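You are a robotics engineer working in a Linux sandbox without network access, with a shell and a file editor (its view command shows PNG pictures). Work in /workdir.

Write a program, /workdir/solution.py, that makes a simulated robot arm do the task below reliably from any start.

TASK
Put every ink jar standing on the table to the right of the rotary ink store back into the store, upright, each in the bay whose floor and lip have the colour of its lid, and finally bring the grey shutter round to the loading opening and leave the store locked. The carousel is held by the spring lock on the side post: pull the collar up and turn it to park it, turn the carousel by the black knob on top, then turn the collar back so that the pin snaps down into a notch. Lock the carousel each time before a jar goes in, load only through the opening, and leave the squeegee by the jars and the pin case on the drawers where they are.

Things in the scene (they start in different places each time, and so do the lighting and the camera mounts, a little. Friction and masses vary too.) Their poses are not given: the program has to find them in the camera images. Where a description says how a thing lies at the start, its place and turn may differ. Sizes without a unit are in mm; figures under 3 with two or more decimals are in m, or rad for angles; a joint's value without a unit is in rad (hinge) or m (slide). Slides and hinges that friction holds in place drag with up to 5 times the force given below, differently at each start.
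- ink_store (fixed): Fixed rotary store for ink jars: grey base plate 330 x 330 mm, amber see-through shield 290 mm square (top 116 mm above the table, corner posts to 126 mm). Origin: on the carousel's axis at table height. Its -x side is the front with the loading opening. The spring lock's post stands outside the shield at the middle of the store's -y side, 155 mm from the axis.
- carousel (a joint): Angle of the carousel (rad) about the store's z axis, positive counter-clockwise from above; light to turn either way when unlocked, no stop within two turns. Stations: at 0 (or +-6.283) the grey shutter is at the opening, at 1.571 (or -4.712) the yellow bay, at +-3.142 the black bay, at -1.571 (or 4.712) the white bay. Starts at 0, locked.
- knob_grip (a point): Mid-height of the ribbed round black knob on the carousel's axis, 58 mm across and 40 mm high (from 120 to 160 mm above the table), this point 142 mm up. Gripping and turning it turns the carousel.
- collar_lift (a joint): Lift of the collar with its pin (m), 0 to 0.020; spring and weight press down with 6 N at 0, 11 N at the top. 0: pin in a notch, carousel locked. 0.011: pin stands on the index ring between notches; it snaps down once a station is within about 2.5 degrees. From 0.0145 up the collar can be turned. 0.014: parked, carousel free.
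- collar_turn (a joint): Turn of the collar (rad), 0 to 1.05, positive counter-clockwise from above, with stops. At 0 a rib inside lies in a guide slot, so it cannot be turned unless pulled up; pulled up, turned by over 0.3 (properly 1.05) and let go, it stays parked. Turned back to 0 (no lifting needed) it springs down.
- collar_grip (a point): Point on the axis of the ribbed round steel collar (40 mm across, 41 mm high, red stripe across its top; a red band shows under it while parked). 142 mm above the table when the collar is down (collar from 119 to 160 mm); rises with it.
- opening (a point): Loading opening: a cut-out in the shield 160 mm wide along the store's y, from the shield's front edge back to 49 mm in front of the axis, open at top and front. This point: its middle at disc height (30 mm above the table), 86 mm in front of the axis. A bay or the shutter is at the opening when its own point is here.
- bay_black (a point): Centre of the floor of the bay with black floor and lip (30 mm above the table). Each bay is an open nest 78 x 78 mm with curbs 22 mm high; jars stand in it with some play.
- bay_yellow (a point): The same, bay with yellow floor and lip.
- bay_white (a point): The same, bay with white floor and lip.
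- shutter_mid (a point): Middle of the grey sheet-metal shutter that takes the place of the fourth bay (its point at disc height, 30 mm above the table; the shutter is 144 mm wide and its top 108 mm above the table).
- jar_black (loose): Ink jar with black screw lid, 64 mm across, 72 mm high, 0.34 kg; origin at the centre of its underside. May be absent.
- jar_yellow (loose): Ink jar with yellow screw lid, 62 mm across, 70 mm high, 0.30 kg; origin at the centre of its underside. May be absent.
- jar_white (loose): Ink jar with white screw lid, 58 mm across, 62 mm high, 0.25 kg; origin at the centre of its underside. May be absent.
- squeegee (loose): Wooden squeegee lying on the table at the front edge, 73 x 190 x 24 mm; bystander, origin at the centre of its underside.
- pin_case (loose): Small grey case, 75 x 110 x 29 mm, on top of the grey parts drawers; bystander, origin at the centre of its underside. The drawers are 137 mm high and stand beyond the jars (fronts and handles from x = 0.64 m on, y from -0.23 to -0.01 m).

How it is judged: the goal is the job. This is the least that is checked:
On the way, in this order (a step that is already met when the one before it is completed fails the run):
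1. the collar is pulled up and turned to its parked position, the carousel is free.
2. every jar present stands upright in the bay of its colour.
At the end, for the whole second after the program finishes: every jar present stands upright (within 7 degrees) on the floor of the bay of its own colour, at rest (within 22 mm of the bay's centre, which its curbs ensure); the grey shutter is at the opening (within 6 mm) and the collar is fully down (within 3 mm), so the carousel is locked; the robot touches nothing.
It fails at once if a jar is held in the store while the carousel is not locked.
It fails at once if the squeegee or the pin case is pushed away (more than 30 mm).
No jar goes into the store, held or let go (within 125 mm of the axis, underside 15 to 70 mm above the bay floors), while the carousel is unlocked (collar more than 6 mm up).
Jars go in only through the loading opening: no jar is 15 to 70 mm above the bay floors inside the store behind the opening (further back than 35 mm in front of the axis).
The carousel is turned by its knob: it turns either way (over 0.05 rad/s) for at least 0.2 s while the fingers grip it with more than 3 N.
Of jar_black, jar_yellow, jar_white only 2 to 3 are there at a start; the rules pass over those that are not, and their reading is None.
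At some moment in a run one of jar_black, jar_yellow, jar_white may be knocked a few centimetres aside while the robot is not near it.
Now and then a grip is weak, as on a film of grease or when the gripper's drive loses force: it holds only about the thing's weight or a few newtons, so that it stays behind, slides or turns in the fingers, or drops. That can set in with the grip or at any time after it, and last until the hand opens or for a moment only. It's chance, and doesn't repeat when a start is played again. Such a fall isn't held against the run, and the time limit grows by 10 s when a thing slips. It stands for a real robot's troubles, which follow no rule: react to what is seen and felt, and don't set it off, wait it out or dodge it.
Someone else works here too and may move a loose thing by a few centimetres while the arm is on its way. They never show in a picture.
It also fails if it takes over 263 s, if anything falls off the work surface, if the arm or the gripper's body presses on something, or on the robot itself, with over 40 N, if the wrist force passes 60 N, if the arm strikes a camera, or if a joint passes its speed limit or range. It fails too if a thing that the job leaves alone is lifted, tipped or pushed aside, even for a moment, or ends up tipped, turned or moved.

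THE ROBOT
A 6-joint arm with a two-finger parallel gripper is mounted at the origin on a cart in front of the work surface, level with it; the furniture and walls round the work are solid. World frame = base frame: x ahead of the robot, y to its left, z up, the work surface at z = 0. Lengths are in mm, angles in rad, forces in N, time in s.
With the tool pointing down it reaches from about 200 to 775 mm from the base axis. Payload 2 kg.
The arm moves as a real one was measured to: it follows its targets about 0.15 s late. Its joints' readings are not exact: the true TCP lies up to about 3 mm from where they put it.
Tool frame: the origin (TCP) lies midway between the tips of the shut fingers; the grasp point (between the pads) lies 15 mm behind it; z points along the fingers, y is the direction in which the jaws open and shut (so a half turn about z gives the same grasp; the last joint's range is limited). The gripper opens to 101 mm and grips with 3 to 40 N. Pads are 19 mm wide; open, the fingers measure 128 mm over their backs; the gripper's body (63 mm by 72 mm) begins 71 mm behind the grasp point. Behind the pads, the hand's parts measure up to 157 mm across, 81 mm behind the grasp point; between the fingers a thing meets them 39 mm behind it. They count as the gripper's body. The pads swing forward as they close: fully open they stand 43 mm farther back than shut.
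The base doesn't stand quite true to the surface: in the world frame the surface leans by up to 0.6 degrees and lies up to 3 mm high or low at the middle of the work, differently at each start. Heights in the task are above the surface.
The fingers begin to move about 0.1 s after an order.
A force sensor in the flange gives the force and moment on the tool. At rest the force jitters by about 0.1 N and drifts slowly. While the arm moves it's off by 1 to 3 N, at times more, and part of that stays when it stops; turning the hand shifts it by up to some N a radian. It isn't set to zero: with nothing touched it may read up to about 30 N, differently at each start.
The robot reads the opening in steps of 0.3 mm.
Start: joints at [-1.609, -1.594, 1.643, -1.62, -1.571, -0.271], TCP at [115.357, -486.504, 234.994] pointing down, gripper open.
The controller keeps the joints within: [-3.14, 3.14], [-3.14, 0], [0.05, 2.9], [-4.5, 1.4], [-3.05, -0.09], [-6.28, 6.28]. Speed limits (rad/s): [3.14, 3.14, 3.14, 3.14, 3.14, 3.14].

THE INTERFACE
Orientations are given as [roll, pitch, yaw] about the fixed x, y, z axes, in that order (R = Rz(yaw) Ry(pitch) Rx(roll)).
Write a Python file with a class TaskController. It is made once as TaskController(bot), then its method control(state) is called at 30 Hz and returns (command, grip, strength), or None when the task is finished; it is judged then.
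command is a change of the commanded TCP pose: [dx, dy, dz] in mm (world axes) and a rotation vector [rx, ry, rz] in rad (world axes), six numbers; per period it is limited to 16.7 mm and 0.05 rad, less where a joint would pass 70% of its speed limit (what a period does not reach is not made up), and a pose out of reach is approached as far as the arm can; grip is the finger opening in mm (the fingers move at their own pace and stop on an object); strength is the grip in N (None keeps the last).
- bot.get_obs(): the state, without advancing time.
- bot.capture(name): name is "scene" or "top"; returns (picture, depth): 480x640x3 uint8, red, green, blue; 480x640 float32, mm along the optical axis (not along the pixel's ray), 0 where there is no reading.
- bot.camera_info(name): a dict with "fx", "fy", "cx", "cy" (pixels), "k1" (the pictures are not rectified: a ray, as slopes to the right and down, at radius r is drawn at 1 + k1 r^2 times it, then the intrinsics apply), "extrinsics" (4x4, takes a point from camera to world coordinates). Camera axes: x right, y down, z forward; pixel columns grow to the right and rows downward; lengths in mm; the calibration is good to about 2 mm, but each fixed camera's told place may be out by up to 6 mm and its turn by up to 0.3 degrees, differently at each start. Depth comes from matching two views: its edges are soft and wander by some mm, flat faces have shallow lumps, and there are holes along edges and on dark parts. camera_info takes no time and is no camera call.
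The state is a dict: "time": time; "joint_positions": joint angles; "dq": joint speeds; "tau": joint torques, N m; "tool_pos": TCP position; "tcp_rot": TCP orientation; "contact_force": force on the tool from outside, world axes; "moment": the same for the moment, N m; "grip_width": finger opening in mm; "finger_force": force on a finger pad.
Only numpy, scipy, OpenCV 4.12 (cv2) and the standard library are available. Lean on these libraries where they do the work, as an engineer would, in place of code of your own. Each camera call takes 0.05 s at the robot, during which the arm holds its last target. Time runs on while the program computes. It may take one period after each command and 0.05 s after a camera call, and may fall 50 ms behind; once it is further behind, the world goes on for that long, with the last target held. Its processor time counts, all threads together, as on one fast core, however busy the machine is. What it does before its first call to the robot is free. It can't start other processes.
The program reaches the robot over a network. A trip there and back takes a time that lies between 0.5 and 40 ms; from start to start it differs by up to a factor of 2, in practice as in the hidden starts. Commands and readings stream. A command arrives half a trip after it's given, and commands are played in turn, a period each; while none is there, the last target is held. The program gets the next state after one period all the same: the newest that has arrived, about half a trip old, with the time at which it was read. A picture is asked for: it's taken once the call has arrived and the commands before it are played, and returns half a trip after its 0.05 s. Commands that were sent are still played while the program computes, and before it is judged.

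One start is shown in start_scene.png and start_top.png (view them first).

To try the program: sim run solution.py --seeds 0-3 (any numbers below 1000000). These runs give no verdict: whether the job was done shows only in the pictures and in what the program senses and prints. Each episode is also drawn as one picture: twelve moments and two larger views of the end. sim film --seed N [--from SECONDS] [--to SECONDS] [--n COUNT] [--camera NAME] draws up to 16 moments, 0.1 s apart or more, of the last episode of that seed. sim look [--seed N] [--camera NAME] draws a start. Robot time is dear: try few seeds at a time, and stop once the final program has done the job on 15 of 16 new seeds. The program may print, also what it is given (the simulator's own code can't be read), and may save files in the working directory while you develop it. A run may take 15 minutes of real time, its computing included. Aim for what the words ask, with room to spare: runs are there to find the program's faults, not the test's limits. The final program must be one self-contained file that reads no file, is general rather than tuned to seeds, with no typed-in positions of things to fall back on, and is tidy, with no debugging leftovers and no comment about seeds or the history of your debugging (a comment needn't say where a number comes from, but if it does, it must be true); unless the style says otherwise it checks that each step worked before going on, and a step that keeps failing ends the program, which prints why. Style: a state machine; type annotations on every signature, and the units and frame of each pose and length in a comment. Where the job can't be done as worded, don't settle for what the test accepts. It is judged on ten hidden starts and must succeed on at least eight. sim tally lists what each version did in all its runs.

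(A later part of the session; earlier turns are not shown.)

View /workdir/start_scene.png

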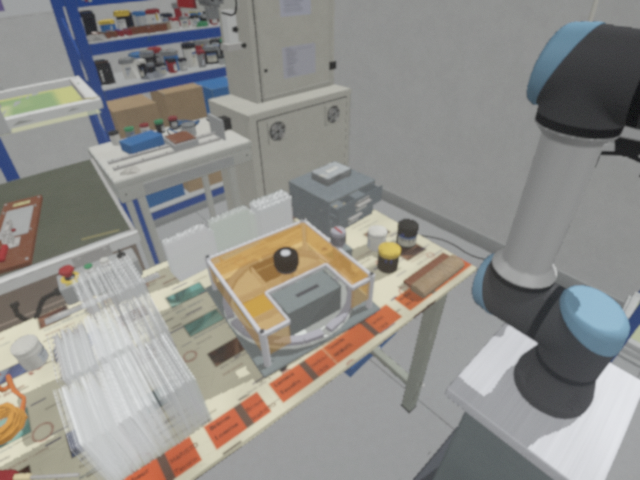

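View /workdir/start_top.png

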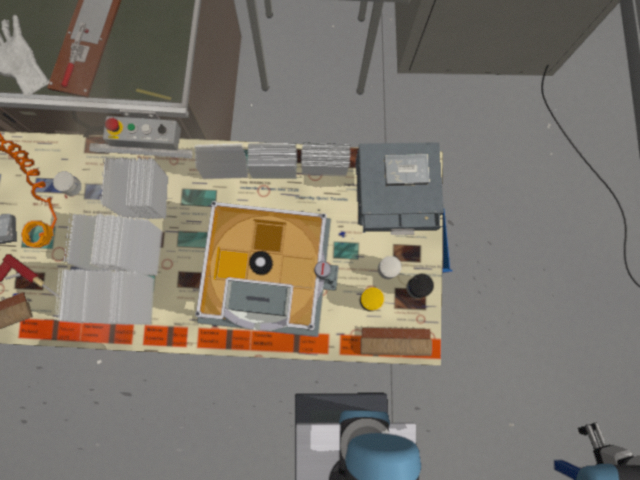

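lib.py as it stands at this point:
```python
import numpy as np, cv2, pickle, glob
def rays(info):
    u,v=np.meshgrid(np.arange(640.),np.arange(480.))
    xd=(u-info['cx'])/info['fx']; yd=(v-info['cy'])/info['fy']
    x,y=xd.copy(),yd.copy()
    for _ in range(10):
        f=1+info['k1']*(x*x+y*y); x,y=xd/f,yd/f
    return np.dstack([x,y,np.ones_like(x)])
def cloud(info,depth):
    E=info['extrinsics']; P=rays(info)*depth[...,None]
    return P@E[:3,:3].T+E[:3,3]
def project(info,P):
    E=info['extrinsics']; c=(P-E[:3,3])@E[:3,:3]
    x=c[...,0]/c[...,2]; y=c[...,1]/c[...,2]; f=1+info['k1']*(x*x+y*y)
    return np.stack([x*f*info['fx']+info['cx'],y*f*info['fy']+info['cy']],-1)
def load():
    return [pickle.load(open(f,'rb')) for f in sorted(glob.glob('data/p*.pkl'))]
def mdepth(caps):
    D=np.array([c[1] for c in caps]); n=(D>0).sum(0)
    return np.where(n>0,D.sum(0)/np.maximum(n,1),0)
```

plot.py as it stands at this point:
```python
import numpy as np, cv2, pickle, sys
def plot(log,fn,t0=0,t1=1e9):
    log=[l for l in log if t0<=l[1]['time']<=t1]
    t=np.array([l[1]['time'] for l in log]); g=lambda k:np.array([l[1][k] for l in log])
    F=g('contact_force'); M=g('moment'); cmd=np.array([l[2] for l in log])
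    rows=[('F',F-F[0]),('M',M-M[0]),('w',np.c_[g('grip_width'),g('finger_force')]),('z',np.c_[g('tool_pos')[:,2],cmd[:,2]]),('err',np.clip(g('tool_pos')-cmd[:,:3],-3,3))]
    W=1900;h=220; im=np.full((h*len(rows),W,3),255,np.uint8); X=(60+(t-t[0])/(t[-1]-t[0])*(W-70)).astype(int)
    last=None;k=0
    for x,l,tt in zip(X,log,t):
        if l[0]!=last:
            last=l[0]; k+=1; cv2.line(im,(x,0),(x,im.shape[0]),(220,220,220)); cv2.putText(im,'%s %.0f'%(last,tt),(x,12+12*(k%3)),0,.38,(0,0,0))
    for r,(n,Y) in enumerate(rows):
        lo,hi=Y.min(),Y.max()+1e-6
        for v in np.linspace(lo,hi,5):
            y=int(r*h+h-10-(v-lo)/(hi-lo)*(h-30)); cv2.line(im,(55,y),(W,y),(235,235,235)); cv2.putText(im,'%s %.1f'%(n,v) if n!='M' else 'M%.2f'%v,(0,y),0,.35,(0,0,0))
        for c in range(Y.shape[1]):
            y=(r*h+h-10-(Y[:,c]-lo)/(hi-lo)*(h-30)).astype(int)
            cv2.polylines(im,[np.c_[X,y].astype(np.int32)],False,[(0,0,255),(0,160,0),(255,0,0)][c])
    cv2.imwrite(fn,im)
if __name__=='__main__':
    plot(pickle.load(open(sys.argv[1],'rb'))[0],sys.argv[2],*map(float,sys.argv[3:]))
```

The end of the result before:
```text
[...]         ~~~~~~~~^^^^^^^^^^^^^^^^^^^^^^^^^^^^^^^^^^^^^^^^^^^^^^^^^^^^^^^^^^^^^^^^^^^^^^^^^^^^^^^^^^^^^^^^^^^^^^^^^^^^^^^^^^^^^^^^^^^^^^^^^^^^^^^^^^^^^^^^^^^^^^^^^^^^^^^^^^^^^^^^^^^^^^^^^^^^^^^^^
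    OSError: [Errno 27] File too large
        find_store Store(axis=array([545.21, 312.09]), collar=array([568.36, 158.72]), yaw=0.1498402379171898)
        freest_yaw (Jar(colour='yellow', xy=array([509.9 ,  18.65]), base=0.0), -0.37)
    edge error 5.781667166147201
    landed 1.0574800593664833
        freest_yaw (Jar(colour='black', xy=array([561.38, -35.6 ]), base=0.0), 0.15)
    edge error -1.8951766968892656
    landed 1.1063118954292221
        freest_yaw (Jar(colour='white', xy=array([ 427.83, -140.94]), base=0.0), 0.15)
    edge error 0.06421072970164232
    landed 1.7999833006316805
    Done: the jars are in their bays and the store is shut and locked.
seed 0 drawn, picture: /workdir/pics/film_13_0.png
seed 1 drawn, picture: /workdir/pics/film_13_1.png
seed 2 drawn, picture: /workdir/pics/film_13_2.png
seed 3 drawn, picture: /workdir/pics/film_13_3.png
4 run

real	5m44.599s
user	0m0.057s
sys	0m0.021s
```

```bash
cd /workdir; ls -la data/r*; cat > v5.py <<'E'
from lib import *
log,caps,info,store=pickle.load(open('data/r533959010.pkl','rb'))
sc=[c for c in caps if c[1]=='scene']
print([(round(c[0],1)) for c in sc]); print(log[-1][2])
T=[]
for c in (sc[-1],sc[-3],sc[-7]):
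    u,v=project(info['scene'],np.r_[store['collar'],160]).astype(int)
    P=cloud(info['scene'],c[3]/8.); z=cv2.applyColorMap(np.clip((P[...,2]-100)/100*255,0,255).astype(np.uint8),cv2.COLORMAP_TURBO)
    sl=np.s_[v-50:v+30,u-50:u+50]
    T.append(np.vstack([cv2.resize(c[2][sl][...,::-1],None,fx=6,fy=6,interpolation=cv2.INTER_NEAREST),cv2.resize(z[sl],None,fx=6,fy=6,interpolation=cv2.INTER_NEAREST)]))
    print((c[2][v-12:v+6,u-8:u+8]@np.array([1,-2,1])).max())
cv2.imwrite('o1.png',np.hstack(T))
E
python3 v5.py; python3 plot.py data/r533959010.pkl o2.png 36 60
```

View /workdir/o1.png

View /workdir/o2.png

View /workdir/pics/film_13_3.png

```text
-rw-r--r-- 1 agent agent 67108864 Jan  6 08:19 data/r533846252.pkl
-rw-r--r-- 1 agent agent 67108864 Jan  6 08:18 data/r533896275.pkl
-rw-r--r-- 1 agent agent 53261029 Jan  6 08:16 data/r533959010.pkl
-rw-r--r-- 1 agent agent 67108864 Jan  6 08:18 data/r534518841.pkl
[0.7, 0.7, 1.1, 1.1, 1.1, 1.1, 1.1, 1.1, 16.0, 16.0, 23.3, 23.3, 37.4, 37.4, 39.6, 39.6, 39.6, 39.6, 43.3, 43.3, 60.1, 60.1, 62.8, 62.8]
[6.03167029e+02 8.24239014e+01 1.84868195e+02 1.00330309e-01]
23
35
34
```

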